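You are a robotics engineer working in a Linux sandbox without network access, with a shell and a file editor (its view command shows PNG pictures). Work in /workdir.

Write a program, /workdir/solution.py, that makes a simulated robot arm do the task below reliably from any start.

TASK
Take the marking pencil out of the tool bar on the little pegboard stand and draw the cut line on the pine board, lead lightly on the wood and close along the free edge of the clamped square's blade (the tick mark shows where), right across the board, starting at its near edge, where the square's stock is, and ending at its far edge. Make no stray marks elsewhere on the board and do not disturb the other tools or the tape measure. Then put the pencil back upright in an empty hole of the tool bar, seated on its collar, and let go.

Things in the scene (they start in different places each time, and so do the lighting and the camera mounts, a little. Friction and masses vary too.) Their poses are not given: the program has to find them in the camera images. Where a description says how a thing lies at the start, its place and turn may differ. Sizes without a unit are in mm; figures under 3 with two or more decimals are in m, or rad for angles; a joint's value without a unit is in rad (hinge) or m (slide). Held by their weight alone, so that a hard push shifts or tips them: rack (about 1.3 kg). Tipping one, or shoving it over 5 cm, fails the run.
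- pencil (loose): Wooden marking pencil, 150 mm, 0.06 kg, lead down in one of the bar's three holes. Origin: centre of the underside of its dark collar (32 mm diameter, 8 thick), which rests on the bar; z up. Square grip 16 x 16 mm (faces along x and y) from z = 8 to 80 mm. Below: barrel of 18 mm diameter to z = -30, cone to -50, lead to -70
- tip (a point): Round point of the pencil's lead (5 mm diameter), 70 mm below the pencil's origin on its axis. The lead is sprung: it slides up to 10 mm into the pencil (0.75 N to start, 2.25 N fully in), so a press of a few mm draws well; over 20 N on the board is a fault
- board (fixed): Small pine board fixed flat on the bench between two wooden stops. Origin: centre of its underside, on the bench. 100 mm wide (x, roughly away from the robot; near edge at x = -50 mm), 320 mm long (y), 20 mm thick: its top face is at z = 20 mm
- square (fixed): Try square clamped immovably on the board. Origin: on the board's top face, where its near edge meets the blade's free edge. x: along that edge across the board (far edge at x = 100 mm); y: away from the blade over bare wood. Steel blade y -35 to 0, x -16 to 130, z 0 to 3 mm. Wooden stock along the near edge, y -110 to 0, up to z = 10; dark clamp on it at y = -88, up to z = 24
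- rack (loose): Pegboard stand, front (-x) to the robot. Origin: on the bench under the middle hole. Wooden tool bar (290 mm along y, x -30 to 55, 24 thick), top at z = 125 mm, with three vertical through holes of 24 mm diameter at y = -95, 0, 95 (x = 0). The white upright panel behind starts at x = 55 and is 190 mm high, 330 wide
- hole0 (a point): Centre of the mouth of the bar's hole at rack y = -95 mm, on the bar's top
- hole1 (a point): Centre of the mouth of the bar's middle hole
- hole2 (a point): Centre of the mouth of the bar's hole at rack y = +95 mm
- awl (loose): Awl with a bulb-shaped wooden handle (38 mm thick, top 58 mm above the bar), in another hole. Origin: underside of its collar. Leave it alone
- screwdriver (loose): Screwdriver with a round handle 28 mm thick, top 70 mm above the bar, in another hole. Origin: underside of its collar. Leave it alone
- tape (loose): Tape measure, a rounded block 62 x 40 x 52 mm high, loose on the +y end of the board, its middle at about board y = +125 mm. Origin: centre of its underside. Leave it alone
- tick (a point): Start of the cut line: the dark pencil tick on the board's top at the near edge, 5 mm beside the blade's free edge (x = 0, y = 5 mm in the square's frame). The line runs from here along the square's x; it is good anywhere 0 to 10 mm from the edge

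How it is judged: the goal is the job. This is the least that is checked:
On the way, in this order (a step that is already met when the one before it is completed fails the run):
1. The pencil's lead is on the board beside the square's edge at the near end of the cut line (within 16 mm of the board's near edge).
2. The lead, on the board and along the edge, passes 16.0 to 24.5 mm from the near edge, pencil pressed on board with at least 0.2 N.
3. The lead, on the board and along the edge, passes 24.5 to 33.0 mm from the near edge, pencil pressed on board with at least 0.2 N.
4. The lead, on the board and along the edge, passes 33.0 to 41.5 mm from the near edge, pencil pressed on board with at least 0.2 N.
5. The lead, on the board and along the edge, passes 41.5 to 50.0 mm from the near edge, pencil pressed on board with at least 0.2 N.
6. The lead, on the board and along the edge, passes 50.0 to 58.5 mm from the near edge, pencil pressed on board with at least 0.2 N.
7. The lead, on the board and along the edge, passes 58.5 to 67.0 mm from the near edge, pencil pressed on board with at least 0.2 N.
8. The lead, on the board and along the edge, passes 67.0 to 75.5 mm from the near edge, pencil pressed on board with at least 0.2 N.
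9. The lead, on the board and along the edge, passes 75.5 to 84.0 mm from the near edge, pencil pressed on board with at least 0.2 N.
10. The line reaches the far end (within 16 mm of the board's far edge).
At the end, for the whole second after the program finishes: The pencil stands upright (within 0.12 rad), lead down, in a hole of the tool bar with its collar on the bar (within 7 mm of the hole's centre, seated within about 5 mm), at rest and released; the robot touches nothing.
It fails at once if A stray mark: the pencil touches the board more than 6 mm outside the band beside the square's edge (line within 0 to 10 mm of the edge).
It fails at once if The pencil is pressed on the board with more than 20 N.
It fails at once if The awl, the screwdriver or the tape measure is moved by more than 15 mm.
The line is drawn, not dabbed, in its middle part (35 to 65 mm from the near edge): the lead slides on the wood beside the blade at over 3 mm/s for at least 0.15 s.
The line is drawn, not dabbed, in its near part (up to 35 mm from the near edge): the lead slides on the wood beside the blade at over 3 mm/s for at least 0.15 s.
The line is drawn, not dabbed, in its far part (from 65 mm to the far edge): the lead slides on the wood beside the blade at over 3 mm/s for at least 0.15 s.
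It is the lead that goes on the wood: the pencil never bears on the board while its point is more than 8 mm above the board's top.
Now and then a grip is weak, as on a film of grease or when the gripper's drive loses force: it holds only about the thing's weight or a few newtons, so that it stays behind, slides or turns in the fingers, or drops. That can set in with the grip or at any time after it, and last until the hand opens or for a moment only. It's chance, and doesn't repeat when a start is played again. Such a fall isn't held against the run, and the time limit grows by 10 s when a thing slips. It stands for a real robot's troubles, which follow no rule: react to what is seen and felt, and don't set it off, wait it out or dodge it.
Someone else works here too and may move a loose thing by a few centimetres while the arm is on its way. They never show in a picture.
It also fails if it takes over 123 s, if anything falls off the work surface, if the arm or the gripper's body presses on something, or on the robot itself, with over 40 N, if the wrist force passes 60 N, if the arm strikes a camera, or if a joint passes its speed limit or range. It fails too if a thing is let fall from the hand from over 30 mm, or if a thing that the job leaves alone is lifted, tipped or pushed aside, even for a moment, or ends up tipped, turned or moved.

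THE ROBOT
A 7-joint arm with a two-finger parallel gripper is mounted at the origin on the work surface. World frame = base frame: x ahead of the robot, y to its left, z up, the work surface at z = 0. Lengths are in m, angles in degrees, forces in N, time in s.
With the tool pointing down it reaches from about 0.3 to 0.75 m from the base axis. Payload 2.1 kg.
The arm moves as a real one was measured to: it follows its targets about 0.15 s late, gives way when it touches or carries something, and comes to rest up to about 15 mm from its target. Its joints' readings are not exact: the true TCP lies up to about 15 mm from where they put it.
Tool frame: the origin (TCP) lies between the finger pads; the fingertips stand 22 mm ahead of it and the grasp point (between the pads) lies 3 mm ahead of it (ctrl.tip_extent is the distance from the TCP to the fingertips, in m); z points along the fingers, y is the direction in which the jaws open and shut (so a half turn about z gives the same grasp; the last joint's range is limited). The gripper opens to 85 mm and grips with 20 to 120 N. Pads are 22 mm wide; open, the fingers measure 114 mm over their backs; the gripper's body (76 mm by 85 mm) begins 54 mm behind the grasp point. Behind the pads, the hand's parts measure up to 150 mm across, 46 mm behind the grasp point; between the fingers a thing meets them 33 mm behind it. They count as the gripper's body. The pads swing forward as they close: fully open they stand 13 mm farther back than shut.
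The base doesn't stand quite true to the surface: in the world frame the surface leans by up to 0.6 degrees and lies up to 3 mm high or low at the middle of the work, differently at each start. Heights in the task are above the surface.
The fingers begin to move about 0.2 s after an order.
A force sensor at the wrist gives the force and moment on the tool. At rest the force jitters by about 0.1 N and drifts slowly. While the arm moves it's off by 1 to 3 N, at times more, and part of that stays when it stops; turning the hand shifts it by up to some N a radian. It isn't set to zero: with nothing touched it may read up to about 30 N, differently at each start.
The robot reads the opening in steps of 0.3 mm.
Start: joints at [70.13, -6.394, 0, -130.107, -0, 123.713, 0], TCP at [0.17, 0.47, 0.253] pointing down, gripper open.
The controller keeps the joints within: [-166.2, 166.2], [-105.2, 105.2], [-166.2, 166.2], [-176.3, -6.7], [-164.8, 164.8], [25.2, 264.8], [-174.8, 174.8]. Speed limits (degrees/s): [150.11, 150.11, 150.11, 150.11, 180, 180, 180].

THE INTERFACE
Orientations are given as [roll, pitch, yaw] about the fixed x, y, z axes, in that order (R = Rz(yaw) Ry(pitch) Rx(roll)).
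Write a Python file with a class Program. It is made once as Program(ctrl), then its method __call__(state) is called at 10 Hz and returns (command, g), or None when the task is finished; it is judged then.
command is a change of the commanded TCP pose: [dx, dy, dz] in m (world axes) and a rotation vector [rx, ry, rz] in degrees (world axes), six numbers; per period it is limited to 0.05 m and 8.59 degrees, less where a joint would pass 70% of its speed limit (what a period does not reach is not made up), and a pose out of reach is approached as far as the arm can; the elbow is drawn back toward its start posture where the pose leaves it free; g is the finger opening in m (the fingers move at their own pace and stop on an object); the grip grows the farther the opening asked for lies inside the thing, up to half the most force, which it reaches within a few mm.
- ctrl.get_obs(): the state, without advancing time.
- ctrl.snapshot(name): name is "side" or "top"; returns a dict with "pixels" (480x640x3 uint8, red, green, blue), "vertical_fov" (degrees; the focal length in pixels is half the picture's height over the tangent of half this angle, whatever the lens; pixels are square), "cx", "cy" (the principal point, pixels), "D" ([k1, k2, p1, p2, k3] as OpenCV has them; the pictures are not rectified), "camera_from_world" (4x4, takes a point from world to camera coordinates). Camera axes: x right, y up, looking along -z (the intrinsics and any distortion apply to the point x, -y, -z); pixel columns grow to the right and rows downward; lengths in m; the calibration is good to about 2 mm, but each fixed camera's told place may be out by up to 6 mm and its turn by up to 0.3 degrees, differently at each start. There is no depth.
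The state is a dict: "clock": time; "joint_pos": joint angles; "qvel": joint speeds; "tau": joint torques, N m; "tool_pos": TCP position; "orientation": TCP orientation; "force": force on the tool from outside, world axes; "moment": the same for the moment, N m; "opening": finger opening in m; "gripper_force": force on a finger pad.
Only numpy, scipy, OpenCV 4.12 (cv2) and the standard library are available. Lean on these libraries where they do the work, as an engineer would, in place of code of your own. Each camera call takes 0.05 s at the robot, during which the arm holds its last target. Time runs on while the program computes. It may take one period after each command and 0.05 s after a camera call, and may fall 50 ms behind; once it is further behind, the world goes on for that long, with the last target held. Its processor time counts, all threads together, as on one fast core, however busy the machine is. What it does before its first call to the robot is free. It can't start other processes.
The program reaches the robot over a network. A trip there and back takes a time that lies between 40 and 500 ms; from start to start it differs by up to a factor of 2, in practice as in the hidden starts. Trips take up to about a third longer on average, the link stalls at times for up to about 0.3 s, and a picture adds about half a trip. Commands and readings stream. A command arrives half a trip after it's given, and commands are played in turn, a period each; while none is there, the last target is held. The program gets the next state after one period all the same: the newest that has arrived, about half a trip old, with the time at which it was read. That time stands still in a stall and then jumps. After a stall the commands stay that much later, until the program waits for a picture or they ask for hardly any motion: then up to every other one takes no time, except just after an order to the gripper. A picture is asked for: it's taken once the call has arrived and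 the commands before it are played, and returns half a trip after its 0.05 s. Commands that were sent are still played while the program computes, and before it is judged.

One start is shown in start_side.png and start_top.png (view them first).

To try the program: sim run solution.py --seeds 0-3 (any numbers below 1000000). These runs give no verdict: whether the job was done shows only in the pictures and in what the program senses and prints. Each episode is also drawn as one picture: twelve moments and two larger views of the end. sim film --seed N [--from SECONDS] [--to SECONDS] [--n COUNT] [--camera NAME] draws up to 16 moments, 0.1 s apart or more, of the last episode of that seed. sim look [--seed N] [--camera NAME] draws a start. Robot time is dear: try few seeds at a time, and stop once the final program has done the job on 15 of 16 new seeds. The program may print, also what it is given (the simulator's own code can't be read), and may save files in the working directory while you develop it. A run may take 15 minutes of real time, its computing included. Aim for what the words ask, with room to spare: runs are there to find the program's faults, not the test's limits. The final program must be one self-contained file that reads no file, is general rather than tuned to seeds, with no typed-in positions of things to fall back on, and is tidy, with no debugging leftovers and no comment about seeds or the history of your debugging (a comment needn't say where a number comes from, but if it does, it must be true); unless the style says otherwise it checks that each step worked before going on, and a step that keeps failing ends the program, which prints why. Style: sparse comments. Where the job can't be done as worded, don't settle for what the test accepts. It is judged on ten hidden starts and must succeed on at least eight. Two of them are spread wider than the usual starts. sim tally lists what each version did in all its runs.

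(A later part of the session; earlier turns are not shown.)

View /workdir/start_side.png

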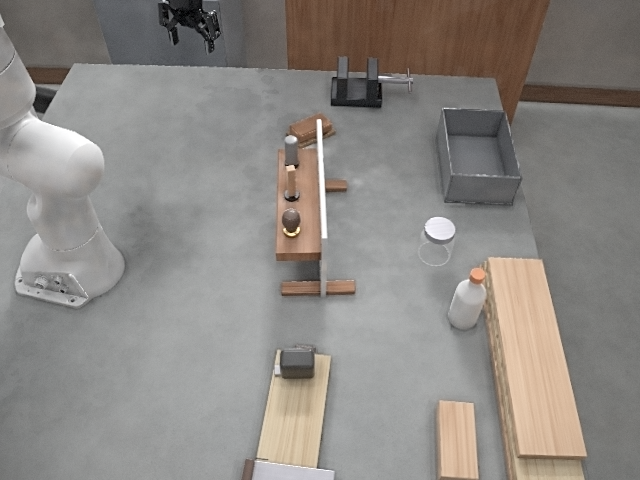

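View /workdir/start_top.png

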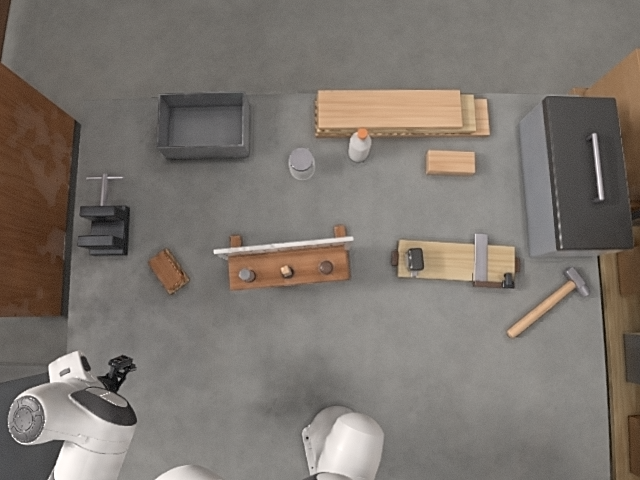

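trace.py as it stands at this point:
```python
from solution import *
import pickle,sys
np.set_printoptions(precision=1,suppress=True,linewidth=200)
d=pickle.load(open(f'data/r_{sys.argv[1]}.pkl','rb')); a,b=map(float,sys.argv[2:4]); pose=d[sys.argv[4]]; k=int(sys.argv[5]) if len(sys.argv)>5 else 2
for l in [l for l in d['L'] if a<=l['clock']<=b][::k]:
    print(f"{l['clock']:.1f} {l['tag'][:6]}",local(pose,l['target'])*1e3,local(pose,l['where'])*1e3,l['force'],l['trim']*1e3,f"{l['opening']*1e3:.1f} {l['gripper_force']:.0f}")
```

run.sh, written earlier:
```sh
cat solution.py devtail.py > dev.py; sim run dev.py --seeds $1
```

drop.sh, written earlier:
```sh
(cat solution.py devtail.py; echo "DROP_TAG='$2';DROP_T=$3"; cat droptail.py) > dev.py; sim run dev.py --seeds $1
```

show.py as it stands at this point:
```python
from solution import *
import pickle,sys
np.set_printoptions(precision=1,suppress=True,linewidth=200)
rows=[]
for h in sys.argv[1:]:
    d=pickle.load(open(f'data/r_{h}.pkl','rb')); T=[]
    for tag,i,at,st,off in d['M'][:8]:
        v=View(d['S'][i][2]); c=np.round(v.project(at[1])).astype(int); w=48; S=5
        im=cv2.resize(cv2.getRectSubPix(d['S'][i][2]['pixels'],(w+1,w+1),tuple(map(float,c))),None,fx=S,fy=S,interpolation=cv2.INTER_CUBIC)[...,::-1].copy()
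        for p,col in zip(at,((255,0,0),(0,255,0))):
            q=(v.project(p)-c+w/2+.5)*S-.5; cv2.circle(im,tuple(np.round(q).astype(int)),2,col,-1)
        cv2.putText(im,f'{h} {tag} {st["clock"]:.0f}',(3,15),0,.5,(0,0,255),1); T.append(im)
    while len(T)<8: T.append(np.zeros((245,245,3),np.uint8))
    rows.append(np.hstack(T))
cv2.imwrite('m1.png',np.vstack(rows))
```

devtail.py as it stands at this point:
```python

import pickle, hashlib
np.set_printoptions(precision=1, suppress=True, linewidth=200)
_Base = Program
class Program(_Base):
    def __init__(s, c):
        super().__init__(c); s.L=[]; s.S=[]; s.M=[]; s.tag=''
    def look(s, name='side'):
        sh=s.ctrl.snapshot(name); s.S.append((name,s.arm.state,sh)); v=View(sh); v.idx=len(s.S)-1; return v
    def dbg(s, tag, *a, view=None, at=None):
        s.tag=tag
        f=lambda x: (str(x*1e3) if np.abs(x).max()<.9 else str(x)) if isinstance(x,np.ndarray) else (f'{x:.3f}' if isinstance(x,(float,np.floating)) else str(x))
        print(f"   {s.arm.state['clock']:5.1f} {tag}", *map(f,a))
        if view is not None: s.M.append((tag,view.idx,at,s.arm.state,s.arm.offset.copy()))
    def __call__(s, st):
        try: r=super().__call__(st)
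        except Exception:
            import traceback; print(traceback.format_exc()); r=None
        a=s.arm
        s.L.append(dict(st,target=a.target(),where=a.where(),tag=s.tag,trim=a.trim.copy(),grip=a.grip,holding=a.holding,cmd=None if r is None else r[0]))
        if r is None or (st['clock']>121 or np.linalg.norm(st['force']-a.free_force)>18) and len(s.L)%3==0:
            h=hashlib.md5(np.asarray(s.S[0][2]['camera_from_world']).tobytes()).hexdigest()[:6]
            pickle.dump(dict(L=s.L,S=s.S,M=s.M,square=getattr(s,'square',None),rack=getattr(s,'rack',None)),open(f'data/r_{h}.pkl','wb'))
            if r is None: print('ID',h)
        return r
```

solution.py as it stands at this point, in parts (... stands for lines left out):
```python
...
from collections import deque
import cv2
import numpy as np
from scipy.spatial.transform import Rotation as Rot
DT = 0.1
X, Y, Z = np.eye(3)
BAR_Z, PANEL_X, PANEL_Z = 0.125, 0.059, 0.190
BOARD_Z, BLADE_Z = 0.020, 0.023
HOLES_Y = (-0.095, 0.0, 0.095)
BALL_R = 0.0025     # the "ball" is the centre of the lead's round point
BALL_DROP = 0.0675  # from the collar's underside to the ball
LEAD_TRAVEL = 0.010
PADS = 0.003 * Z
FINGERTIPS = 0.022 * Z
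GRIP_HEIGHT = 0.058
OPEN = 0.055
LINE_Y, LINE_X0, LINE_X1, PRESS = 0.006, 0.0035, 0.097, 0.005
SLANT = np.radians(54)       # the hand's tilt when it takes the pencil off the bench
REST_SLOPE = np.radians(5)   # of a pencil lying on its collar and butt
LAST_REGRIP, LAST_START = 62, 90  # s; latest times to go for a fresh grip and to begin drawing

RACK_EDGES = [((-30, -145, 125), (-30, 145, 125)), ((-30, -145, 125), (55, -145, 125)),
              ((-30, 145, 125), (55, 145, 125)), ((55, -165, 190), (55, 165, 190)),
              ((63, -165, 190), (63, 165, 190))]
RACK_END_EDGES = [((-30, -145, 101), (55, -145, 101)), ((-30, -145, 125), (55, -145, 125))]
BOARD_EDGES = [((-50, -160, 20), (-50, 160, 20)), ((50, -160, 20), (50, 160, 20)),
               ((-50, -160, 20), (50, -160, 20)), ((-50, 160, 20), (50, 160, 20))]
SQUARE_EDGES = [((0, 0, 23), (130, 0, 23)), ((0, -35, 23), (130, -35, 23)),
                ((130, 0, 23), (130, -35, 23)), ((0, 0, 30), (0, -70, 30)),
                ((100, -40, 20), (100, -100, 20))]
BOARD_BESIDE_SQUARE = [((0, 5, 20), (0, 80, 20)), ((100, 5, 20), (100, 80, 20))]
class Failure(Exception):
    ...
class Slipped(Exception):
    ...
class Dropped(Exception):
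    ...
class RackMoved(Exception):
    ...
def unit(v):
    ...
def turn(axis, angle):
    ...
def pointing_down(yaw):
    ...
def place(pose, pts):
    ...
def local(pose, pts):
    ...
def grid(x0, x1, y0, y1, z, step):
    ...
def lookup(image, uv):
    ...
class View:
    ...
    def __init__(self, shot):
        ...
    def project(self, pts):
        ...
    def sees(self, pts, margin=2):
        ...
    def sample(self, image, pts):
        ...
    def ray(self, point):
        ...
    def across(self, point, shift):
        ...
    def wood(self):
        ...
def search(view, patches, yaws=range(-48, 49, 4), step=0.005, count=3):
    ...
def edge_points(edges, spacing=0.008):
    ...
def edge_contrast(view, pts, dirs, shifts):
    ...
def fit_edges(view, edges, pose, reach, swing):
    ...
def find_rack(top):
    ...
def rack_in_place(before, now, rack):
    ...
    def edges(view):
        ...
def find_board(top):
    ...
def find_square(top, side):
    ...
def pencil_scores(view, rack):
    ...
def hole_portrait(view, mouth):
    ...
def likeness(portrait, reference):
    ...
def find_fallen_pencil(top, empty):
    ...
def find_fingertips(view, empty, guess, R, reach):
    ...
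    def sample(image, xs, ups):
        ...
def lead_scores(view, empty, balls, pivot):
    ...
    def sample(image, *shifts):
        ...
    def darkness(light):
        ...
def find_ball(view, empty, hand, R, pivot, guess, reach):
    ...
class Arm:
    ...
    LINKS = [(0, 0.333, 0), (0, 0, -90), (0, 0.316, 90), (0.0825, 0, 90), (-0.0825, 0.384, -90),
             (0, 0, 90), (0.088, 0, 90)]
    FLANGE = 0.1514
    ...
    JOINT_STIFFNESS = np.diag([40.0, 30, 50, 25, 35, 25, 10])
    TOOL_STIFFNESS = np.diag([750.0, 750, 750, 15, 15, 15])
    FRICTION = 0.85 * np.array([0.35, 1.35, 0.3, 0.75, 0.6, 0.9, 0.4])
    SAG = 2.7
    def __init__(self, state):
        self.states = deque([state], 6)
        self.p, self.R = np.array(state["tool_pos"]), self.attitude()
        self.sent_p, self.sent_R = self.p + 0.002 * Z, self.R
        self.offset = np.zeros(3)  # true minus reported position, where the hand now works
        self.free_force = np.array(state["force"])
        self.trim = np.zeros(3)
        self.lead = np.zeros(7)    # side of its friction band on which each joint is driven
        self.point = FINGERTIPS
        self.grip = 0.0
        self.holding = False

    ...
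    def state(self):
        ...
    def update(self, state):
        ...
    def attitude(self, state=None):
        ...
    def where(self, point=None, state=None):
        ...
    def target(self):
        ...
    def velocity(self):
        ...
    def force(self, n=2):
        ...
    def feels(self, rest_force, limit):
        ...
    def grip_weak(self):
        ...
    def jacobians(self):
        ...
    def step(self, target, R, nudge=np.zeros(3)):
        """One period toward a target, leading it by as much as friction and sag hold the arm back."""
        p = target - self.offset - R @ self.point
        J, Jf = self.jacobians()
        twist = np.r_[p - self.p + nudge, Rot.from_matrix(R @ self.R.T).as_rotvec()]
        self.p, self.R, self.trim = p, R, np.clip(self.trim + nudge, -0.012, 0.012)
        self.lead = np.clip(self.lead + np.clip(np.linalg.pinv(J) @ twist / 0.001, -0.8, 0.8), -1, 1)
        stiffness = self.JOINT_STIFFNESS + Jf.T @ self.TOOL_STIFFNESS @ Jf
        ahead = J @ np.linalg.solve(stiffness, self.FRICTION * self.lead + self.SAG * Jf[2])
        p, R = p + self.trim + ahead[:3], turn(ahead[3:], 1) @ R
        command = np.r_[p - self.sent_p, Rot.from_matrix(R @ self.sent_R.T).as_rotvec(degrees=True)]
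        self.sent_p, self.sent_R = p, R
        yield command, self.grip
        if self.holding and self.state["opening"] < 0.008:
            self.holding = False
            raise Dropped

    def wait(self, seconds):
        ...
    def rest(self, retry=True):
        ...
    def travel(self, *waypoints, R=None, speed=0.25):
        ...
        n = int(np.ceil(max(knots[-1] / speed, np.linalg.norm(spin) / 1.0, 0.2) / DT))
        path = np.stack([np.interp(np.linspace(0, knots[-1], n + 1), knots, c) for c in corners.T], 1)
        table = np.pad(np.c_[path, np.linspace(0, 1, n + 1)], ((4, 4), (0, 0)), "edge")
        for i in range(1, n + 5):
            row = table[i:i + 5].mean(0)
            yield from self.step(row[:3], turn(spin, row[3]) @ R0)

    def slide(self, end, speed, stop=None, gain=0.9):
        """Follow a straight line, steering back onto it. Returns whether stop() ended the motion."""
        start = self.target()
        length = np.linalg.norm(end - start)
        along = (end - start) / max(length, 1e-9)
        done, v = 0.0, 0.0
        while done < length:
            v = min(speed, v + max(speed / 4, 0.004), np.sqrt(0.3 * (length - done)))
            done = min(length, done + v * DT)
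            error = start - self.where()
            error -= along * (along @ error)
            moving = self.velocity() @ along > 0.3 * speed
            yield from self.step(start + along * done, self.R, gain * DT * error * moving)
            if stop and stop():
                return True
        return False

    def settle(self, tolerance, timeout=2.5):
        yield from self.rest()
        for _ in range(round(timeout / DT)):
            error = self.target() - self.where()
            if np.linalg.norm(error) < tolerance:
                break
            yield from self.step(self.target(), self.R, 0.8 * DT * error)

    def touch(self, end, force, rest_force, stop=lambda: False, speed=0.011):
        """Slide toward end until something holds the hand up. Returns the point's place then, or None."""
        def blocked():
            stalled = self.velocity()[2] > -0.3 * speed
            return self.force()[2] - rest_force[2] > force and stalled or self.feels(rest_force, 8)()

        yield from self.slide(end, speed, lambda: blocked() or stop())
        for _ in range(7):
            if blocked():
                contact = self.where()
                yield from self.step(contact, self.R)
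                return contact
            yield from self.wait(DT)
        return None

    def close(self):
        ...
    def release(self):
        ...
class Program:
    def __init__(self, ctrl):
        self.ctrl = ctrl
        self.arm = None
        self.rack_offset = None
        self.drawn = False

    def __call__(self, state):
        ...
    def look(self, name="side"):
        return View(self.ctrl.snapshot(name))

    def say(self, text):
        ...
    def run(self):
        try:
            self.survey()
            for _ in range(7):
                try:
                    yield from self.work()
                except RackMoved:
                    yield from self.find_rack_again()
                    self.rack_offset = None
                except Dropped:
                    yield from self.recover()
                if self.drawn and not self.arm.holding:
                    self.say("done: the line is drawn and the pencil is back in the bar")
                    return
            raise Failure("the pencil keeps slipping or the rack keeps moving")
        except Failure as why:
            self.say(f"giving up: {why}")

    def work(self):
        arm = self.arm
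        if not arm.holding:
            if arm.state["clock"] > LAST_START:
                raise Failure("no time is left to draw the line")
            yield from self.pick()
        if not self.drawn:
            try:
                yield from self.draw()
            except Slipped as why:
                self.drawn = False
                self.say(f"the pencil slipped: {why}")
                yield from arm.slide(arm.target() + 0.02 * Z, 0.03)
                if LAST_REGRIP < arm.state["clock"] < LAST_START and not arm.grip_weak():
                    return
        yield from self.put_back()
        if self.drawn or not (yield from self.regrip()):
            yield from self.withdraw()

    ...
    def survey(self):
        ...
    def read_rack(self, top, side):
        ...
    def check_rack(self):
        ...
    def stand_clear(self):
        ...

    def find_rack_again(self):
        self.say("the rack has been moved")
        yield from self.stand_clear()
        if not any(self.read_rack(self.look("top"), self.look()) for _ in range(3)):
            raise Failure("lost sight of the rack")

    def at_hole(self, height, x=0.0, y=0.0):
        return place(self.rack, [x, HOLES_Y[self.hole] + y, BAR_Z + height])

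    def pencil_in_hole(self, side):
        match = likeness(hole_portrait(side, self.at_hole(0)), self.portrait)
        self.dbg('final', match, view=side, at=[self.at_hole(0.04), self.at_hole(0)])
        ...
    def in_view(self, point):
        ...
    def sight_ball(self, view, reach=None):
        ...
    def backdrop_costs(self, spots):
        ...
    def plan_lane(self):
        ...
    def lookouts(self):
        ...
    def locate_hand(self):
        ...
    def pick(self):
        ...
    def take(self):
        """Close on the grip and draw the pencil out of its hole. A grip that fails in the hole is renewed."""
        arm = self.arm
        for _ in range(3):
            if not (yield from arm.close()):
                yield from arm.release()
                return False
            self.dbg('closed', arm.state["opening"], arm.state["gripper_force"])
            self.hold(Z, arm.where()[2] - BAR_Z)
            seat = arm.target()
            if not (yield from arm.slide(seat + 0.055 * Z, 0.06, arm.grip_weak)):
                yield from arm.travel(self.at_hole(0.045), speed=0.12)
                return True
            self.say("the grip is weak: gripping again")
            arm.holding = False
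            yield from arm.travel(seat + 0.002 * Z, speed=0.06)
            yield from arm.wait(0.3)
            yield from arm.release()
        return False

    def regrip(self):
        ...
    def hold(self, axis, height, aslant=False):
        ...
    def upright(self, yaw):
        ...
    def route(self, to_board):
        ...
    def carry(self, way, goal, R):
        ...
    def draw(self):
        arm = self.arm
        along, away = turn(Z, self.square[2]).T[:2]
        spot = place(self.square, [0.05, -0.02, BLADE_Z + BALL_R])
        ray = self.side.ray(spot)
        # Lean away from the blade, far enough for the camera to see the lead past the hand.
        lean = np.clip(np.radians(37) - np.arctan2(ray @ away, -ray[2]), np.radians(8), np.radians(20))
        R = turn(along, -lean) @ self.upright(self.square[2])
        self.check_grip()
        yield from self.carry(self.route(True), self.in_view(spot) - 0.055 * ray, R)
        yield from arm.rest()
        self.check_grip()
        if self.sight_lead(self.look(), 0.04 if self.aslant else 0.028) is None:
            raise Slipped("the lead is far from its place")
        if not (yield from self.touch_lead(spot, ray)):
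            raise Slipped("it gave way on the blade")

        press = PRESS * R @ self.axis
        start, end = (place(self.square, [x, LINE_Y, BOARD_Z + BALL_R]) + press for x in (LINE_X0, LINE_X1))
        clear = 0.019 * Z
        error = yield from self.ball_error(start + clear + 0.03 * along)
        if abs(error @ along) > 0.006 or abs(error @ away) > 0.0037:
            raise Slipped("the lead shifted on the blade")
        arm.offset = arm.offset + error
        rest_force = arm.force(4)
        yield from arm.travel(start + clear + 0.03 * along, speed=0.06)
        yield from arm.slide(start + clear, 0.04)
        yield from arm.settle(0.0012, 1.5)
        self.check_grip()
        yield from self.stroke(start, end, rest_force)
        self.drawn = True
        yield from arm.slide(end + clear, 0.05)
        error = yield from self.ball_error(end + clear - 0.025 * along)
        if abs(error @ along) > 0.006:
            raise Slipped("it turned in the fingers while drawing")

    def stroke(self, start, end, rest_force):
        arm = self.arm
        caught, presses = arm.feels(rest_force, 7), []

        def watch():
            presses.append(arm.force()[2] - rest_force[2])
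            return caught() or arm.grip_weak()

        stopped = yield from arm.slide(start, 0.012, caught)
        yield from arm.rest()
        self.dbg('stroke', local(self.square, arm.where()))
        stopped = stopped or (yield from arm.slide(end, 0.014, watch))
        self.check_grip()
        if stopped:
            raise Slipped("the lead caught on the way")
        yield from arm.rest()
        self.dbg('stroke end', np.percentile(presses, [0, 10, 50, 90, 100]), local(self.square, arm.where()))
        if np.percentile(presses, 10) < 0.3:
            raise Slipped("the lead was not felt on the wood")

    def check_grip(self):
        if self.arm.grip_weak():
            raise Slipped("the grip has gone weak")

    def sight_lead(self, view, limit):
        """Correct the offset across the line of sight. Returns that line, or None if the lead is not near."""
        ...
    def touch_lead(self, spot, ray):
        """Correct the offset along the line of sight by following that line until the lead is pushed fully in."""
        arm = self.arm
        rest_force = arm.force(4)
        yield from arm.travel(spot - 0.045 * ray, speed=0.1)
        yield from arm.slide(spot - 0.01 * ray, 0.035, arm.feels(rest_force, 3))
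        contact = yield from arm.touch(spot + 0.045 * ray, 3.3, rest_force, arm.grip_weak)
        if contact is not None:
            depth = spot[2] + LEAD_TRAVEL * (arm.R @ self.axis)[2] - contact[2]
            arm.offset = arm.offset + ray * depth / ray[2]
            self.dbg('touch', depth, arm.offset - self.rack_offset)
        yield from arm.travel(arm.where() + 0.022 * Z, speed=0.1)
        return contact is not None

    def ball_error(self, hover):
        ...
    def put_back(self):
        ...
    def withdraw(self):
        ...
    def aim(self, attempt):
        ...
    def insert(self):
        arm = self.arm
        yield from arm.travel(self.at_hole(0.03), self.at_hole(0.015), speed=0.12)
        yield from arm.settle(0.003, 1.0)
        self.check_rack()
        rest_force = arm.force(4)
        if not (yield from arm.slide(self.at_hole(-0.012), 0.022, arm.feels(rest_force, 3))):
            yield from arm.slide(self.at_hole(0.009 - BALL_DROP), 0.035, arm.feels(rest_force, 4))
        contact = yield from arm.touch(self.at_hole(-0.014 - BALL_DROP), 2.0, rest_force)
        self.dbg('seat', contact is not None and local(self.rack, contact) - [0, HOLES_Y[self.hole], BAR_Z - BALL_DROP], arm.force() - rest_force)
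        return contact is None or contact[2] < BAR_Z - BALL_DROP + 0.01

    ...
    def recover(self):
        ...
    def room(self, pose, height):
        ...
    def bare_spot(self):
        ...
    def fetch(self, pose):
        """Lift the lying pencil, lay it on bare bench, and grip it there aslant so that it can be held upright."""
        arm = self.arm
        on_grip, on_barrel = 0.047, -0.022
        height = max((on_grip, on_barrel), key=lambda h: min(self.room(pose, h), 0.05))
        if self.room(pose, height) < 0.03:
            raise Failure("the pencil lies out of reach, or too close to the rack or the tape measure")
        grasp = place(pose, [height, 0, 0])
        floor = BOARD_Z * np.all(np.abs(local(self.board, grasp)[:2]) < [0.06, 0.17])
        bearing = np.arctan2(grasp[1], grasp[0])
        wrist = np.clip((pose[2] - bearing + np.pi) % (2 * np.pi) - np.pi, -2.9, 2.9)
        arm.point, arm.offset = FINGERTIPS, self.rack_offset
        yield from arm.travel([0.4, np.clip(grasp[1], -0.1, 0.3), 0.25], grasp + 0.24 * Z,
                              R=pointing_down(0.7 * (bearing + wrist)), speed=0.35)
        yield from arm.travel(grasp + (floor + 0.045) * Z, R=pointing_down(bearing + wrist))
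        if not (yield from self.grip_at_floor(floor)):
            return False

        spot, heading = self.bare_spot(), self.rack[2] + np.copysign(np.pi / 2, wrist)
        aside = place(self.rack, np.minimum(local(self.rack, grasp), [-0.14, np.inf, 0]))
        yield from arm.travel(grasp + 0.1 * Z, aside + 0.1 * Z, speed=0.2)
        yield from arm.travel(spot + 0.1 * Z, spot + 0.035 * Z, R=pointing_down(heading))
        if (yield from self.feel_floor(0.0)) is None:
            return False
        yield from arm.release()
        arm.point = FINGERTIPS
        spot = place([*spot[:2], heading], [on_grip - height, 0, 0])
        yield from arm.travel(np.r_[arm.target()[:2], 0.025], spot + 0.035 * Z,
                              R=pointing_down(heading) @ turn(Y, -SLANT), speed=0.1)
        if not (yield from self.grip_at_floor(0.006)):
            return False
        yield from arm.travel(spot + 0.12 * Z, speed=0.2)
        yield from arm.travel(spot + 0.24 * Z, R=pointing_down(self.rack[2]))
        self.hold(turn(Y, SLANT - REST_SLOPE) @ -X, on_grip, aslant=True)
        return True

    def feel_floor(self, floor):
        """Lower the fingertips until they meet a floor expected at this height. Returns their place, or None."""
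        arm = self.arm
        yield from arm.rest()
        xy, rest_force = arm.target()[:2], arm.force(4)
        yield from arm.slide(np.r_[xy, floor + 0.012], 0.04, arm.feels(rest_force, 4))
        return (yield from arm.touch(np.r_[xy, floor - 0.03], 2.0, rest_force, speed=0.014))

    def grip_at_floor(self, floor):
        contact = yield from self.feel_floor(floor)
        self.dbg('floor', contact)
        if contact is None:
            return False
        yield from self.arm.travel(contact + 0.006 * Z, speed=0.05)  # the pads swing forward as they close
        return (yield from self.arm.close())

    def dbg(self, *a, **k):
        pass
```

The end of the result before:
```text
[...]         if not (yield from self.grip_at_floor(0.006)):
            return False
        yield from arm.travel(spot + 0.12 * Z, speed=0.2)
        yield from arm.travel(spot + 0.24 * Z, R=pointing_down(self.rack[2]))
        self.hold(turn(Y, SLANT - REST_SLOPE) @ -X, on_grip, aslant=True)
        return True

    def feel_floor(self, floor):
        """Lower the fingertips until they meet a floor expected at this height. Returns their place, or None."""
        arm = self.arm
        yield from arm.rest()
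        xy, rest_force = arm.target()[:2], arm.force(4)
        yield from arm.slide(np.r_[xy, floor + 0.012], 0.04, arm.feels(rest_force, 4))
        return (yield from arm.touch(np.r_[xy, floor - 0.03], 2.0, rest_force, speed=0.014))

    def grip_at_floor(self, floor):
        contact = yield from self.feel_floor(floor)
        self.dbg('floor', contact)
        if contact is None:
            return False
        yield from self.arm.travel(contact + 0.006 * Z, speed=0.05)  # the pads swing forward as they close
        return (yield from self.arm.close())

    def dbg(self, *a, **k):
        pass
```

```bash
cd /workdir; python3 show.py c7e123 6aa53e; python3 - <<'E'
import pickle,numpy as np,cv2
np.set_printoptions(precision=0,suppress=True,linewidth=200)
d=pickle.load(open('data/r_6aa53e.pkl','rb')); f0=d['L'][0]['force']
for l in d['L']:
    if np.linalg.norm(l['force']-f0)>11: print('F',round(l['clock'],1),l['joint_pos'],l['where']*1e3,l['force']-f0,round(l['opening']*1e3))
print([ (round(l['clock'],1),round(l['gripper_force'])) for l in d['L'] if l['holding'] and l['gripper_force']<30][::3])
E
sim film --seed 16 --from 32 --to 49 --n 16
```

View /workdir/pics/part_3_16.png

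View /workdir/m1.png

```text
F 32.5 [  58.    0.  -29. -171.    3.  171. -124.] [266. 155.  -5.] [-4. -3. 12.] 55
F 32.6 [  58.    0.  -29. -171.    4.  171. -125.] [266. 155.  -5.] [-2. -3. 12.] 55
F 32.7 [  58.    0.  -29. -171.    6.  171. -127.] [266. 155.  -5.] [-2. -6. 18.] 55
F 32.8 [  58.    0.  -28. -171.    8.  171. -128.] [266. 155.  -5.] [-2. -9. 25.] 55
F 32.9 [  58.    0.  -28. -171.    9.  171. -129.] [266. 155.  -5.] [ -3. -11.  32.] 55
F 33.0 [  58.    0.  -28. -171.   10.  171. -130.] [266. 155.  -5.] [ -5. -10.  32.] 55
F 40.8 [ -12.   10.  -12. -154.    7.  163. -131.] [ 362. -165.    1.] [-4.  2. 11.] 16
F 40.8 [ -12.   10.  -12. -154.    7.  163. -131.] [ 362. -165.   20.] [-4.  2. 13.] 16
F 40.9 [ -12.   10.  -11. -154.    7.  163. -131.] [ 362. -165.   20.] [-5.  2. 15.] 16
F 41.0 [ -13.   10.  -11. -154.    7.  163. -131.] [ 362. -166.   20.] [-5.  2. 17.] 16
F 41.1 [ -14.    9.  -10. -154.    7.  163. -131.] [ 362. -166.   20.] [-6.  2. 18.] 16
F 41.2 [ -14.    9.  -10. -154.    7.  163. -132.] [ 362. -166.   20.] [-5.  2. 13.] 16
F 46.8 [  17.   13.   -5. -156.  -81.  126.  -14.] [349. -99.  24.] [ 0. -0. 12.] 55
F 63.4 [  -5.    7.  -14. -160.    4.  167. -132.] [ 347. -119.   -4.] [-6.  1. 13.] 55
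F 63.5 [  -5.    7.  -13. -160.    4.  167. -132.] [ 347. -119.   -4.] [-5.  2. 13.] 55
F 63.6 [  -6.    7.  -13. -160.    4.  167. -132.] [ 347. -119.   -4.] [-5.  1. 15.] 55
F 63.7 [  -6.    7.  -12. -160.    4.  167. -133.] [ 347. -119.   -4.] [-6.  1. 18.] 55
F 63.8 [  -7.    7.  -12. -160.    4.  167. -133.] [ 347. -119.   -4.] [-6.  1. 20.] 55
F 63.9 [  -7.    7.  -11. -160.    4.  167. -133.] [ 347. -119.   -4.] [-4.  1. 15.] 55
F 76.6 [   8.   18.   -9. -153.  -94.  129.  -12.] [ 363. -166.    5.] [-4.  2. 11.] 55
F 76.7 [   8.   18.   -9. -153.  -94.  129.  -11.] [ 363. -166.    5.] [-5.  3. 13.] 55
F 76.8 [   8.   18.   -9. -153.  -94.  129.  -11.] [ 363. -166.    5.] [-5.  3. 14.] 55
F 76.9 [   8.   18.   -9. -153.  -94.  129.  -11.] [ 363. -166.    5.] [-4.  2. 10.] 55
[(18.9, 21), (19.2, 0)]
picture: /workdir/pics/part_3_16.png
```

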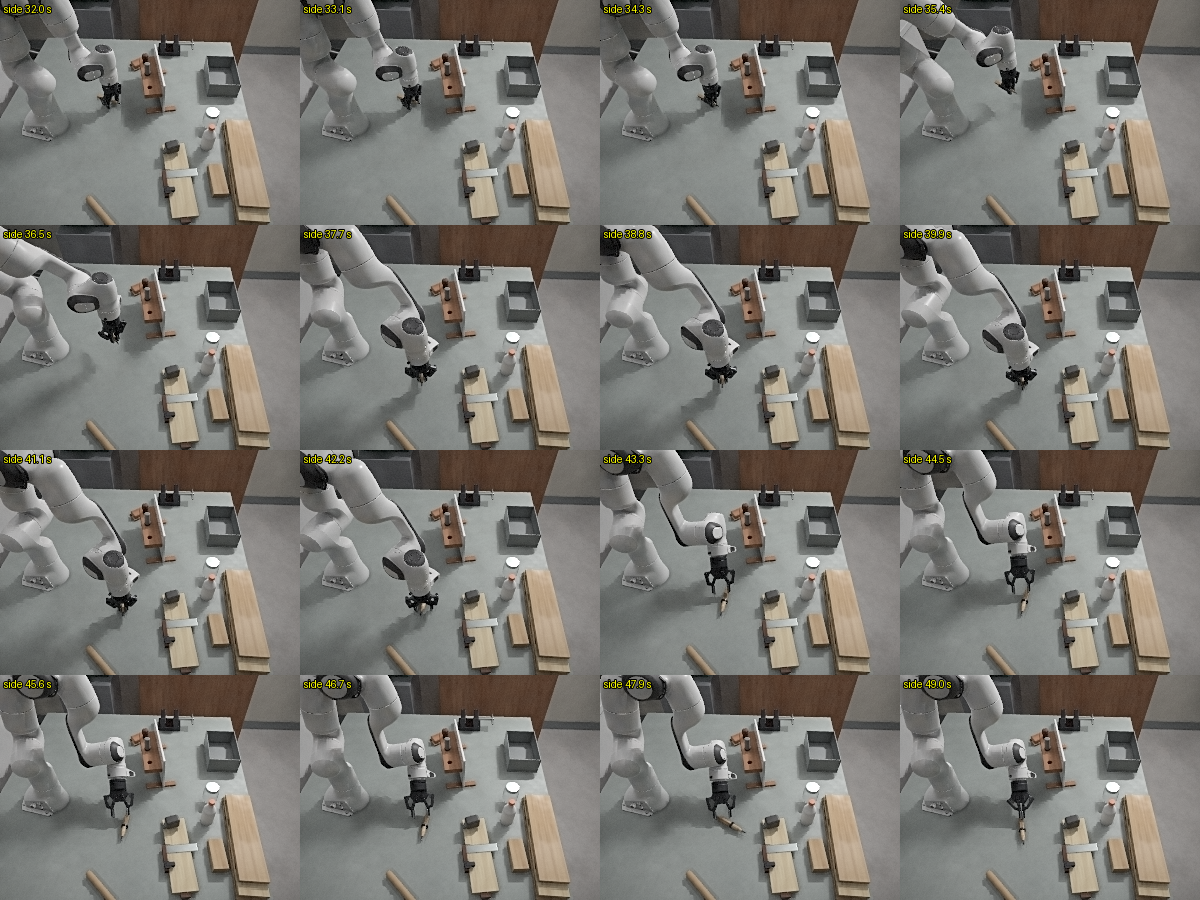

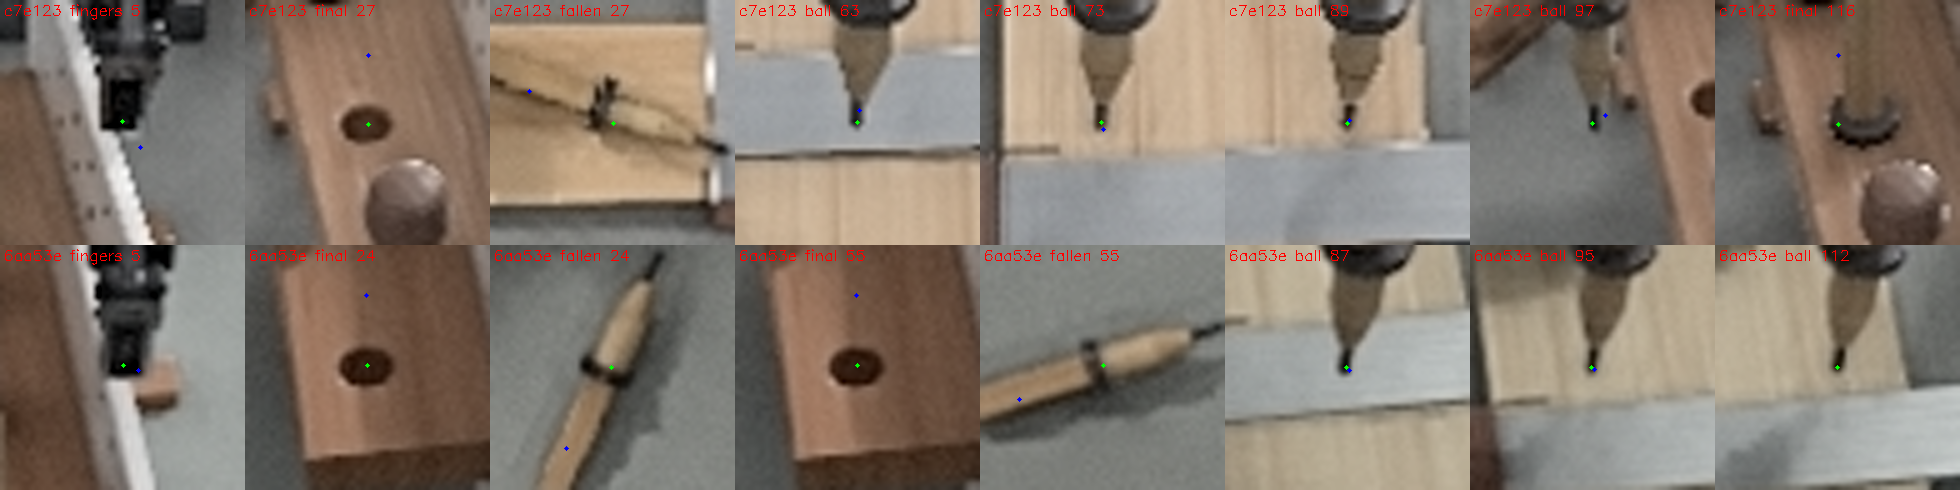

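```bash
cd /workdir; python3 trace.py c7e123 101 115 rack 3
```

```text
101.0 ball [ -6.8  24.3 132.7] [ -7.8  20.6 136.7] [-1.5 -4.3 -0.6] [-1.9 -1.  -2.9] 14.6 60
101.3 ball [ -6.5  26.7 130.5] [ -6.8  25.3 132.1] [-1.7 -3.9  0. ] [-1.8 -1.  -2.9] 14.6 60
101.6 ball [ -6.2  29.1 128.2] [ -6.4  27.3 130.4] [-1.6 -4.4 -0. ] [-1.8 -1.1 -3. ] 14.6 60
101.9 ball [ -5.9  31.5 126. ] [ -6.3  30.2 127.8] [-2.1 -4.2 -0.2] [-1.8 -1.1 -3.1] 14.6 60
102.2 ball [ -5.6  33.9 123.8] [ -6.2  32.5 125.6] [-1.8 -4.1  0.1] [-1.7 -1.2 -3.1] 14.6 60
102.5 ball [ -5.2  36.3 121.5] [ -4.9  35.1 124.2] [-1.8 -4.2  1.2] [-1.7 -1.4 -3.3] 14.6 60
102.8 ball [ -4.9  38.7 119.3] [ -4.4  37.6 122.1] [-1.8 -4.6  0.9] [-1.8 -1.6 -3.6] 14.6 60
103.1 ball [ -4.6  41.1 117. ] [ -3.9  40.2 119.9] [-1.8 -4.5  1.3] [-2.  -1.9 -3.9] 14.6 60
103.4 ball [ -4.3  43.5 114.8] [ -3.7  42.7 117.7] [-1.4 -4.6  1.5] [-2.2 -2.2 -4.2] 14.6 60
103.7 ball [ -4.   45.9 112.5] [ -3.3  44.6 116.2] [-1.7 -4.6  2. ] [-2.4 -2.6 -4.6] 14.6 60
104.0 ball [ -3.7  48.3 110.3] [ -2.6  44.6 116.2] [-2.3 -4.5  2.4] [-2.4 -2.6 -4.6] 14.6 60
104.3 ball [ -3.4  50.7 108. ] [ -2.2  45.2 114.2] [-1.9 -5.   3.2] [-2.7 -2.7 -4.7] 14.6 60
104.6 touch [ -1.4  43.  119. ] [ -1.   43.5 117.4] [-2.2 -5.2  4.7] [-2.9 -2.8 -4.8] 14.6 60
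104.9 touch [ -1.2  43.2 130.7] [  0.9  45.3 117.6] [-3.1 -4.2  4.3] [-2.9 -2.8 -4.8] 14.6 60
105.2 touch [ -1.   43.5 139.4] [  2.9  43.3 122.6] [-1.8 -4.4  1.2] [-2.9 -2.8 -4.8] 14.6 60
105.5 touch [ -3.7  30.5 144.5] [  1.   45.6 131. ] [-1.8 -4.3 -0.2] [-2.9 -2.8 -4.8] 14.6 60
105.8 touch [ -8.4   8.5 146.3] [  0.1  45.2 137.5] [-1.8 -3.5 -0.5] [-2.9 -2.8 -4.8] 14.6 60
106.1 touch [ -9.6   3.1 140. ] [ -1.2  26.7 141.8] [-2.4 -4.8  0.4] [-2.9 -2.8 -4.8] 14.6 60
106.4 touch [ -9.6   3.1 140. ] [ -6.3   3.3 141.4] [-1.9 -4.6  0.1] [-2.9 -2.8 -4.8] 14.6 60
106.7 touch [ -9.6   3.1 140. ] [-10.2   3.5 137.2] [-1.6 -4.2  0. ] [-2.9 -2.8 -4.8] 14.6 60
107.5 touch [ -9.6   3.1 138.3] [ -9.9   3.9 137.3] [-1.6 -4.2  0. ] [-2.9 -2.8 -4.8] 14.6 60
107.8 touch [ -9.6   3.1 132.3] [ -9.9   3.9 137.2] [-1.5 -4.3  0.1] [-2.9 -2.8 -4.8] 14.6 60
108.1 touch [ -9.6   3.1 125.7] [ -9.9   4.8 133.8] [-1.5 -3.9 -0.1] [-2.8 -3.1 -4.8] 14.6 60
108.4 touch [ -9.6   3.1 119.1] [ -9.9   4.9 127.3] [-1.5 -3.6  0.1] [-2.6 -3.5 -4.8] 14.6 60
108.7 touch [ -9.6   3.1 113. ] [ -9.9   4.3 120.7] [-1.9 -4.1 -0.2] [-2.5 -3.9 -4.8] 14.6 60
109.0 touch [ -9.6   3.1 107.7] [-10.1   3.8 114.2] [-1.9 -4.1  0. ] [-2.3 -4.1 -4.8] 14.6 60
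109.2 touch [-9.6  3.1 97.2] [-10.4   4.3 108.8] [-1.7 -4.4  0.3] [-2.1 -4.3 -4.8] 14.6 60
109.6 touch [-9.6  3.1 86.7] [-11.2   6.6 102.1] [-1.4 -4.5  0.3] [-1.6 -4.9 -4.8] 14.6 60
109.9 touch [-9.6  3.1 76.2] [-12.    5.3  93.9] [-1.9 -4.3 -0.1] [-0.9 -5.6 -4.8] 14.6 60
110.2 touch [-9.6  3.1 66.5] [-12.3   3.2  84.4] [-1.8 -4.1  0.5] [-0.1 -5.6 -4.8] 14.6 60
110.5 touch [-9.6  3.1 64.2] [-12.7   4.   74.3] [-3.  -3.2  0.6] [ 0.7 -5.6 -4.8] 14.6 60
110.7 touch [-9.6  3.1 60.9] [-12.7   5.   65.4] [-4.7 -3.5  0.6] [ 1.6 -5.9 -4.8] 14.6 60
111.1 touch [-9.6  3.1 57.6] [-12.6   5.3  61.2] [-4.9 -3.   1.2] [ 2.6 -6.3 -4.8] 14.6 60
111.2 touch [-9.6  3.1 54.3] [-12.    5.1  59.2] [-5.  -3.4  0.9] [ 3.3 -6.7 -4.8] 14.6 60
111.7 touch [-7.5  4.3 58.2] [-7.5  4.3 58.2] [-5.5 -4.2  4. ] [ 3.5 -7.  -4.8] 14.6 60
112.0 seat [-20.    4.4 187.1] [-18.7   0.8 186.8] [-6.2 -4.8  7.2] [ 3.5 -7.  -4.8] 14.6 61
112.3 seat [-20.    4.4 187.1] [-16.5   0.6 186.7] [-5.4 -4.2  4.8] [ 3.5 -7.  -4.8] 14.6 61
112.6 seat [-20.    4.4 187.1] [-15.6   1.1 187.7] [-2.1 -4.2  0.9] [ 3.5 -7.  -4.8] 35.6 0
112.9 seat [-27.8   4.4 196.1] [-15.2   1.3 188.1] [-2.1 -4.1  0.7] [ 3.5 -7.  -4.8] 54.9 0
113.2 seat [-46.2   4.6 217.3] [-15.3   0.9 187.9] [-2.1 -3.7  0.4] [ 3.5 -7.  -4.8] 54.9 0
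113.5 seat [-58.    4.6 230.9] [-18.2  -1.3 198.3] [-0.9 -4.3  0.2] [ 3.5 -7.  -4.8] 54.9 0
113.8 seat [-59.3   4.7 236.8] [-37.1   0.2 218.4] [-1.5 -4.5 -0.1] [ 3.5 -7.  -4.8] 54.9 0
114.1 seat [-62.8   4.5 252.6] [-50.6   3.  227.4] [-1.5 -4.3  1.1] [ 3.5 -7.  -4.8] 54.9 0
114.4 seat [-77.3   4.1 266.9] [-52.3  -2.7 235.1] [-2.3 -4.5 -0.9] [ 3.5 -7.  -4.8] 54.9 0
114.7 seat [-88.3   3.7 274.2] [-51.6  -6.9 256.3] [-0.9 -4.4  0.7] [ 3.5 -7.  -4.8] 54.9 0
115.0 seat [-89.6   3.7 275. ] [-65.7  -7.3 267.4] [-1.1 -4.6  0.8] [ 3.5 -7.  -4.8] 54.9 0
```

```bash
cd /workdir; python3 - <<'E'
from solution import *
import pickle
for h,sl in(('c7e123',54),('6aa53e',54),('82168f',54),('e35a08',52),('e3f328',0),('c36371',0),('7a1bea',0)):
    d=pickle.load(open(f'data/r_{h}.pkl','rb')); out=[]
    for tag,i,at,st,off in d['M']:
        if tag!='ball' or (sl and st['clock']<55): continue
        v=View(d['S'][i][2]); R=Rot.from_euler('xyz',st['orientation'],degrees=True).as_matrix()
        ax=turn(Y,np.radians(sl-5))@-X if sl else Z; sc=[]; A=np.arange(-12,12.1,.5)
        for a in A:
            up=-R@turn(Y,np.radians(a))@ax; s=unit(np.cross(v.ray(at[1]),up))
            P=np.array([at[1]+h*up+k*r*s for k in(-1,1) for h,r in[(.04,.009),(.046,.009),(.069,.016),(.072,.016),(.075,.016),(.07,.016)]])
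            sc.append(edge_contrast(v,P,np.tile(up,(len(P),1)),np.zeros((1,3)))[0])
        out.append(A[np.argmax(sc)])
    print(h,sl,out)
E
```

```text
c7e123 54 [np.float64(-2.0), np.float64(-1.5), np.float64(-2.5), np.float64(-4.5)]
6aa53e 54 [np.float64(-1.5), np.float64(-1.5), np.float64(-2.0), np.float64(-4.0)]
82168f 54 [np.float64(-1.5)]
e35a08 52 [np.float64(0.0), np.float64(-0.5), np.float64(0.0), np.float64(-3.0)]
e3f328 0 [np.float64(2.0), np.float64(1.0), np.float64(0.0), np.float64(1.0), np.float64(-0.5)]
c36371 0 [np.float64(1.0), np.float64(2.0), np.float64(1.5), np.float64(-2.0), np.float64(-2.5)]
7a1bea 0 [np.float64(0.0), np.float64(0.0), np.float64(0.0), np.float64(-3.5)]
```

```bash
cd /workdir; python3 - <<'E'
s=open('solution.py').read()
def rep(a,b,n=1):
    global s
    assert s.count(a)>=1,a
    s=s.replace(a,b)
def between(a,b,new):
    global s
    i=s.index(a); j=s.index(b,i); s=s[:i]+new+s[j:]
rep("REST_SLOPE = np.radians(5)   # of a pencil lying on its collar and butt","REST_SLOPE = np.radians(7)   # roughly, of a pencil lying on its collar and butt")
between("    def slide(","    def settle(",'''    def slide(self, end, speed, stop=lambda: False, give=None):
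        """Follow a straight line, steering back onto it. Returns whether stop() ended the motion.

        With give, the force read when free, the line gives way to any push from the side.
        """
        start = self.target()
        length = np.linalg.norm(end - start)
        along = (end - start) / max(length, 1e-9)
        done, v = 0.0, 0.0
        while done < length:
            v = min(speed, v + max(speed / 4, 0.004), np.sqrt(0.3 * (length - done)))
            done = min(length, done + v * DT)
            error = start - self.where()
            error -= along * (along @ error)
            steer = 0.9 * (self.velocity() @ along > 0.3 * speed)
            if give is not None:
                push = self.force() - give
                push -= along * (along @ push)
                size = np.linalg.norm(push)
                if size > 0.8:
                    start, steer = start + DT * 0.003 * min(size - 0.8, 3) * push / size, 0
            yield from self.step(start + along * done, self.R, steer * DT * error)
            if stop():
                return True
        return False

''')
rep("stop=lambda: False, speed=0.011):","speed=0.011, stop=lambda: False, give=None):")
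rep("lambda: blocked() or stop())","lambda: blocked() or stop(), give)")
rep("3.3, rest_force, arm.grip_weak)","3.3, rest_force, stop=arm.grip_weak)")
between("        if not (yield from arm.slide(self.at_hole(-0.012)","        self.dbg('seat'",'''        seat = BAR_Z - BALL_DROP

        def down_to(z):
            return np.r_[arm.target()[:2], z]

        if not (yield from arm.slide(down_to(BAR_Z - 0.012), 0.022, arm.feels(rest_force, 3))):
            yield from arm.slide(down_to(seat + 0.01), 0.028, arm.feels(rest_force, 3.5), rest_force)
        contact = yield from arm.touch(down_to(seat - 0.014), 2.0, rest_force, give=rest_force)
''')
rep("contact[2] < BAR_Z - BALL_DROP + 0.01","contact[2] < seat + 0.01")
rep('''        return View(self.ctrl.snapshot(name))
''','''        shot = self.ctrl.snapshot(name)
        self.arm.update(self.ctrl.get_obs())
        return View(shot)
''')
rep("        if not self.drawn:\n            try:","        if not self.drawn and arm.state[\"clock\"] < LAST_START:\n            try:")
rep('''            if arm.state["clock"] > LAST_START:
                raise Failure("no time''','''            if arm.state["clock"] > LAST_START - 8:
                raise Failure("no time''')
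rep('''            yield from arm.travel(seat + 0.002 * Z, speed=0.06)
            yield from arm.wait(0.3)
            yield from arm.release()
''','''            yield from arm.slide(seat + 0.002 * Z, 0.04, arm.feels(arm.free_force, 7))
            yield from arm.wait(0.3)
            yield from arm.release()
            yield from arm.travel(self.at_hole(GRIP_HEIGHT), speed=0.04)
            yield from arm.rest()
''')
rep('''        arm.point = FINGERTIPS
        spot = place([*spot[:2], heading]''','''        arm.point, arm.grip = FINGERTIPS, 0.082
        spot = place([*spot[:2], heading]''')
between("    def feel_floor(","    def dbg(",'''    def feel_floor(self, floor):
        """Lower the fingertips until they meet a floor expected at this height. Returns their place, or None."""
        arm = self.arm
        yield from arm.rest()
        xy, rest_force = arm.target()[:2], arm.force(4)
        speed = np.interp(np.linalg.norm(xy), (0.3, 0.5), (0.007, 0.014))  # the arm is stiffer near its base
        yield from arm.slide(np.r_[xy, floor + 0.012], 2.5 * speed, arm.feels(rest_force, 3))
        return (yield from arm.touch(np.r_[xy, floor - 0.03], 2.0, rest_force, speed))

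    def grip_at_floor(self, floor, swing):
        """Touch the floor, rise by as much as the pads will swing down in closing, and close."""
        contact = yield from self.feel_floor(floor)
        self.dbg('floor', contact)
        if contact is None:
            return False
        yield from self.arm.travel(contact + swing * Z, speed=0.06)
        return (yield from self.arm.close())

''')
rep("self.grip_at_floor(floor))","self.grip_at_floor(floor, 0.006))")
rep("self.grip_at_floor(0.006))","self.grip_at_floor(0.004, 0.01))")
rep("grasp + (floor + 0.045) * Z","grasp + (floor + 0.038) * Z")
rep("spot + 0.1 * Z, spot + 0.035 * Z, R=pointing_down(heading))","spot + 0.1 * Z, spot + 0.028 * Z, R=pointing_down(heading))")
rep("[:2], 0.025], spot + 0.035 * Z,","[:2], 0.025], spot + 0.03 * Z,")
rep('''        self.dbg('stroke', local(self.square, arm.where()))
        stopped = stopped or (yield from arm.slide(end, 0.014, watch))
''','''        stopped = stopped or (yield from arm.slide(end, 0.014, watch))
''')
between("        caught, presses = ","    def check_grip",'''        caught, track = arm.feels(rest_force, 7), []

        def watch():
            tip = arm.where() - arm.R @ self.axis * (BOARD_Z + BALL_R - arm.where()[2]) / -(arm.R @ self.axis)[2] * -1
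            track.append([*local(self.square, tip)[:2] * 1000, arm.force()[2] - rest_force[2]])
            return caught() or arm.grip_weak()

        stopped = yield from arm.slide(start, 0.012, caught)
        yield from arm.rest()
        stopped = stopped or (yield from arm.slide(end, 0.014, watch))
        self.check_grip()
        if stopped:
            raise Slipped("the lead caught on the way")
        yield from arm.rest()
        watch()
        x, y, press = np.transpose(track)
        if np.percentile(press, 10) < 0.3:
            raise Slipped("the lead was not felt on the wood")
        if x[0] > 10 or x[-1] < 90 or y.max() > 9.5:
            raise Slipped("the lead strayed from the line")
        self.dbg('stroke end')
        self.say(f"line from {x[0]:.0f} to {x[-1]:.0f} mm across the board, {y.min():.1f} to {y.max():.1f} mm "
                 f"from the blade, pressing {press.min():.1f} to {press.max():.1f} N")

''')
rep("            tip = arm.where() - arm.R @ self.axis * (BOARD_Z + BALL_R - arm.where()[2]) / -(arm.R @ self.axis)[2] * -1\n","            tip = arm.where() + axis * (BOARD_Z + BALL_R - arm.where()[2]) / axis[2]\n")
rep("        caught, track = arm.feels(rest_force, 7), []","        caught, axis, track = arm.feels(rest_force, 7), arm.R @ self.axis, []")
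rep('''            raise Slipped("it turned in the fingers while drawing")
''','''            raise Slipped("it turned in the fingers while drawing")
        self.say(f"after the line the lead is seen {1000 * np.linalg.norm(error):.1f} mm from its reckoned place")
''')
rep('''        self.rack_offset = None
        self.drawn = False
''','''        self.rack_offset = None
        self.drawn = False
        self.aslant = False
''')
rep("def at_hole(self, height, x=0.0, y=0.0):","def at_hole(self, height, x=0.0, y=0.0):")
rep("        self.lead = np.zeros(7)    # side","        self.push = np.zeros(7)    # side")
rep("self.lead = np.clip(self.lead +","self.push = np.clip(self.push +")
rep("self.FRICTION * self.lead","self.FRICTION * self.push")
open('work.py','w').write(s)
d=open('devtail.py').read()
d=d.replace("sh=s.ctrl.snapshot(name); s.S","sh=s.ctrl.snapshot(name); s.arm.update(s.ctrl.get_obs()); s.S")
open('devtail.py','w').write(d)
E
cat > mk.py <<'E'
import re
s=open('work.py').read()
s=s[:s.index("\n    def dbg(")]
s=''.join(l for l in s.splitlines(True) if 'self.dbg(' not in l)
open('solution.py','w').write(s)
E
python3 mk.py; sed -i 's/cat solution.py/cat work.py/' run.sh drop.sh; python3 -m pyflakes solution.py 2>/dev/null; sh drop.sh 20 closed 3.4; sh drop.sh 21 "stroke end" 4.4; sh run.sh 7
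```

```text
seed 20: ran (120.17 s, 1.97 s of it while the program computed)
  peaks (forces smoothed over 0.04 s; joint_speed as a share of its limit): {'wrist_N': 12.4, 'joint_speed': 0.77}
  printed:
         0.9 survey 0.520 [ 0.  22.6  0.8] [ 578.3  294.9 -186.1] [ 546.3 -323.2  218.4]
         6.4 fingers [-5.8  0.2 -0.8] 0.977
        10.4 offset [-5.1  5.6 -5. ]
        16.7 closed 0.016 58.440
    [ 21.1 s] the pencil left the fingers
        27.2 final 0.611
        27.2 fallen 1.353 [0.4 0.  4.5]
        35.8 floor [405.4 -26.4  -5.4]
        52.6 floor [371.9 171.1  -4.6]
        64.0 ball [12.7  0.  16.3] 1.830
        64.0 ball [12.3  0.  16.9] 1.948
        68.2 touch -0.010 [20.3  4.4 -7.8]
        71.2 ball [-3.9  0.   3.9] 0.594
    [ 71.2 s] the pencil slipped: the lead is not where it should be
        78.1 ball [-3.1  0.   3.7] 0.505
        78.1 ball [-3.1  0.   3.7] 0.505
    [ 78.1 s] the pencil slipped: the lead is far from its place
        84.8 ball [-2.7  0.   3.5] 0.395
        84.8 ball [-2.7  0.   3.5] 0.395
    [ 84.8 s] the pencil slipped: the lead is far from its place
        90.6 ball [-2.1  0.   4.3] 0.472
        90.6 ball [-2.1  0.   4.3] 0.472
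    [ 90.6 s] the pencil slipped: the lead is far from its place
        98.8 ball [-13.1   0.   -2.9] 1.039
       105.7 touch 0.007 [ 8.7 -6.7 -3.9]
       114.3 seat [4.3 3.3 2.2] [-1.5 -0.   2.9]
       118.7 final 0.947
    [118.7 s] giving up: no time is left to draw the line
    ID 981cb9
seed 20 drawn, picture: /workdir/pics/film_38_20.png
1 run
seed 21: ran (107.6 s, 2.08 s of it while the program computed)
  peaks (forces smoothed over 0.04 s; joint_speed as a share of its limit): {'wrist_N': 17.84, 'joint_speed': 0.49}
  printed:
         1.0 survey 0.504 [18.9  1.6  2.2] [ 539.2  174.5 -529.2] [ 534.2 -200.9 -168.9]
         6.5 fingers [-4.9  0.5  0.4] 1.173
        10.4 offset [-4.8  5.3 -4.7]
        17.2 closed 0.015 58.399
        24.0 ball [-0.3  0.  -5.5] 1.740
        28.4 touch -0.004 [ 0.3  4.7 -2.2]
        31.1 ball [-1.1  0.  -0.3] 1.867
        31.1 ball error [-1.1  0.2  0. ]
        44.1 stroke end
    [ 44.1 s] line from 3 to 98 mm across the board, 4.2 to 6.6 mm from the blade, pressing 1.2 to 1.9 N
        46.9 ball [-0.7  0.   0.3] 1.664
        46.9 ball error [-0.7 -0.2  0. ]
    [ 46.9 s] after the line the lead is seen 0.7 mm from its reckoned place
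    [ 49.6 s] the pencil left the fingers
        55.0 final 0.372
        55.0 fallen 1.260 [0.3 0.1 2.3]
        64.2 floor [282.6 153.7  -4. ]
        77.5 floor [360.1 186.7   2.3]
        87.0 ball [-11.1   0.   -1.1] 0.904
        93.3 touch 0.001 [-6.9 -2.3  0.2]
       101.3 seat [0.7 0.4 0.3] [-2.4 -0.2  3.2]
       106.1 final 0.977
    [106.1 s] done: the line is drawn and the pencil is back in the bar
    ID 161bef
seed 21 drawn, picture: /workdir/pics/film_39_21.png
1 run
seed 7: ran (63.04 s, 1.18 s of it while the program computed)
  peaks (forces smoothed over 0.04 s; joint_speed as a share of its limit): {'wrist_N': 7.65, 'joint_speed': 0.33}
  printed:
         0.7 survey 0.481 [ 0.8  0.2 22.2] [ 480.1  239.5 -501.9] [ 551.4 -270.5  143.4]
         5.5 fingers [-10.    3.9   4.1] 0.853
         8.8 offset [-9.4 18.3 -7.3]
        14.8 closed 0.017 58.355
        22.6 ball [10.5  0.   3.5] 1.770
        27.6 touch 0.002 [ 9.8 -2.1  3.2]
        30.2 ball [-1.7  0.   0.5] 1.760
        30.2 ball error [-1.8 -0.4  0. ]
        42.1 stroke end
    [ 42.1 s] line from 3 to 97 mm across the board, 4.1 to 6.5 mm from the blade, pressing 0.9 to 2.0 N
        44.7 ball [-0.5  0.  -0.9] 1.748
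        44.7 ball error [-0.3  0.6 -0. ]
    [ 44.7 s] after the line the lead is seen 0.7 mm from its reckoned place
        49.7 ball [-3.9  0.   2.7] 1.116
        58.1 seat [ 0.9  2.2 -0.1] [-0.1  0.5  4.5]
        61.7 final 0.969
    [ 61.7 s] done: the line is drawn and the pencil is back in the bar
    ID c36371
seed 7 drawn, picture: /workdir/pics/film_40_7.png
1 run
```

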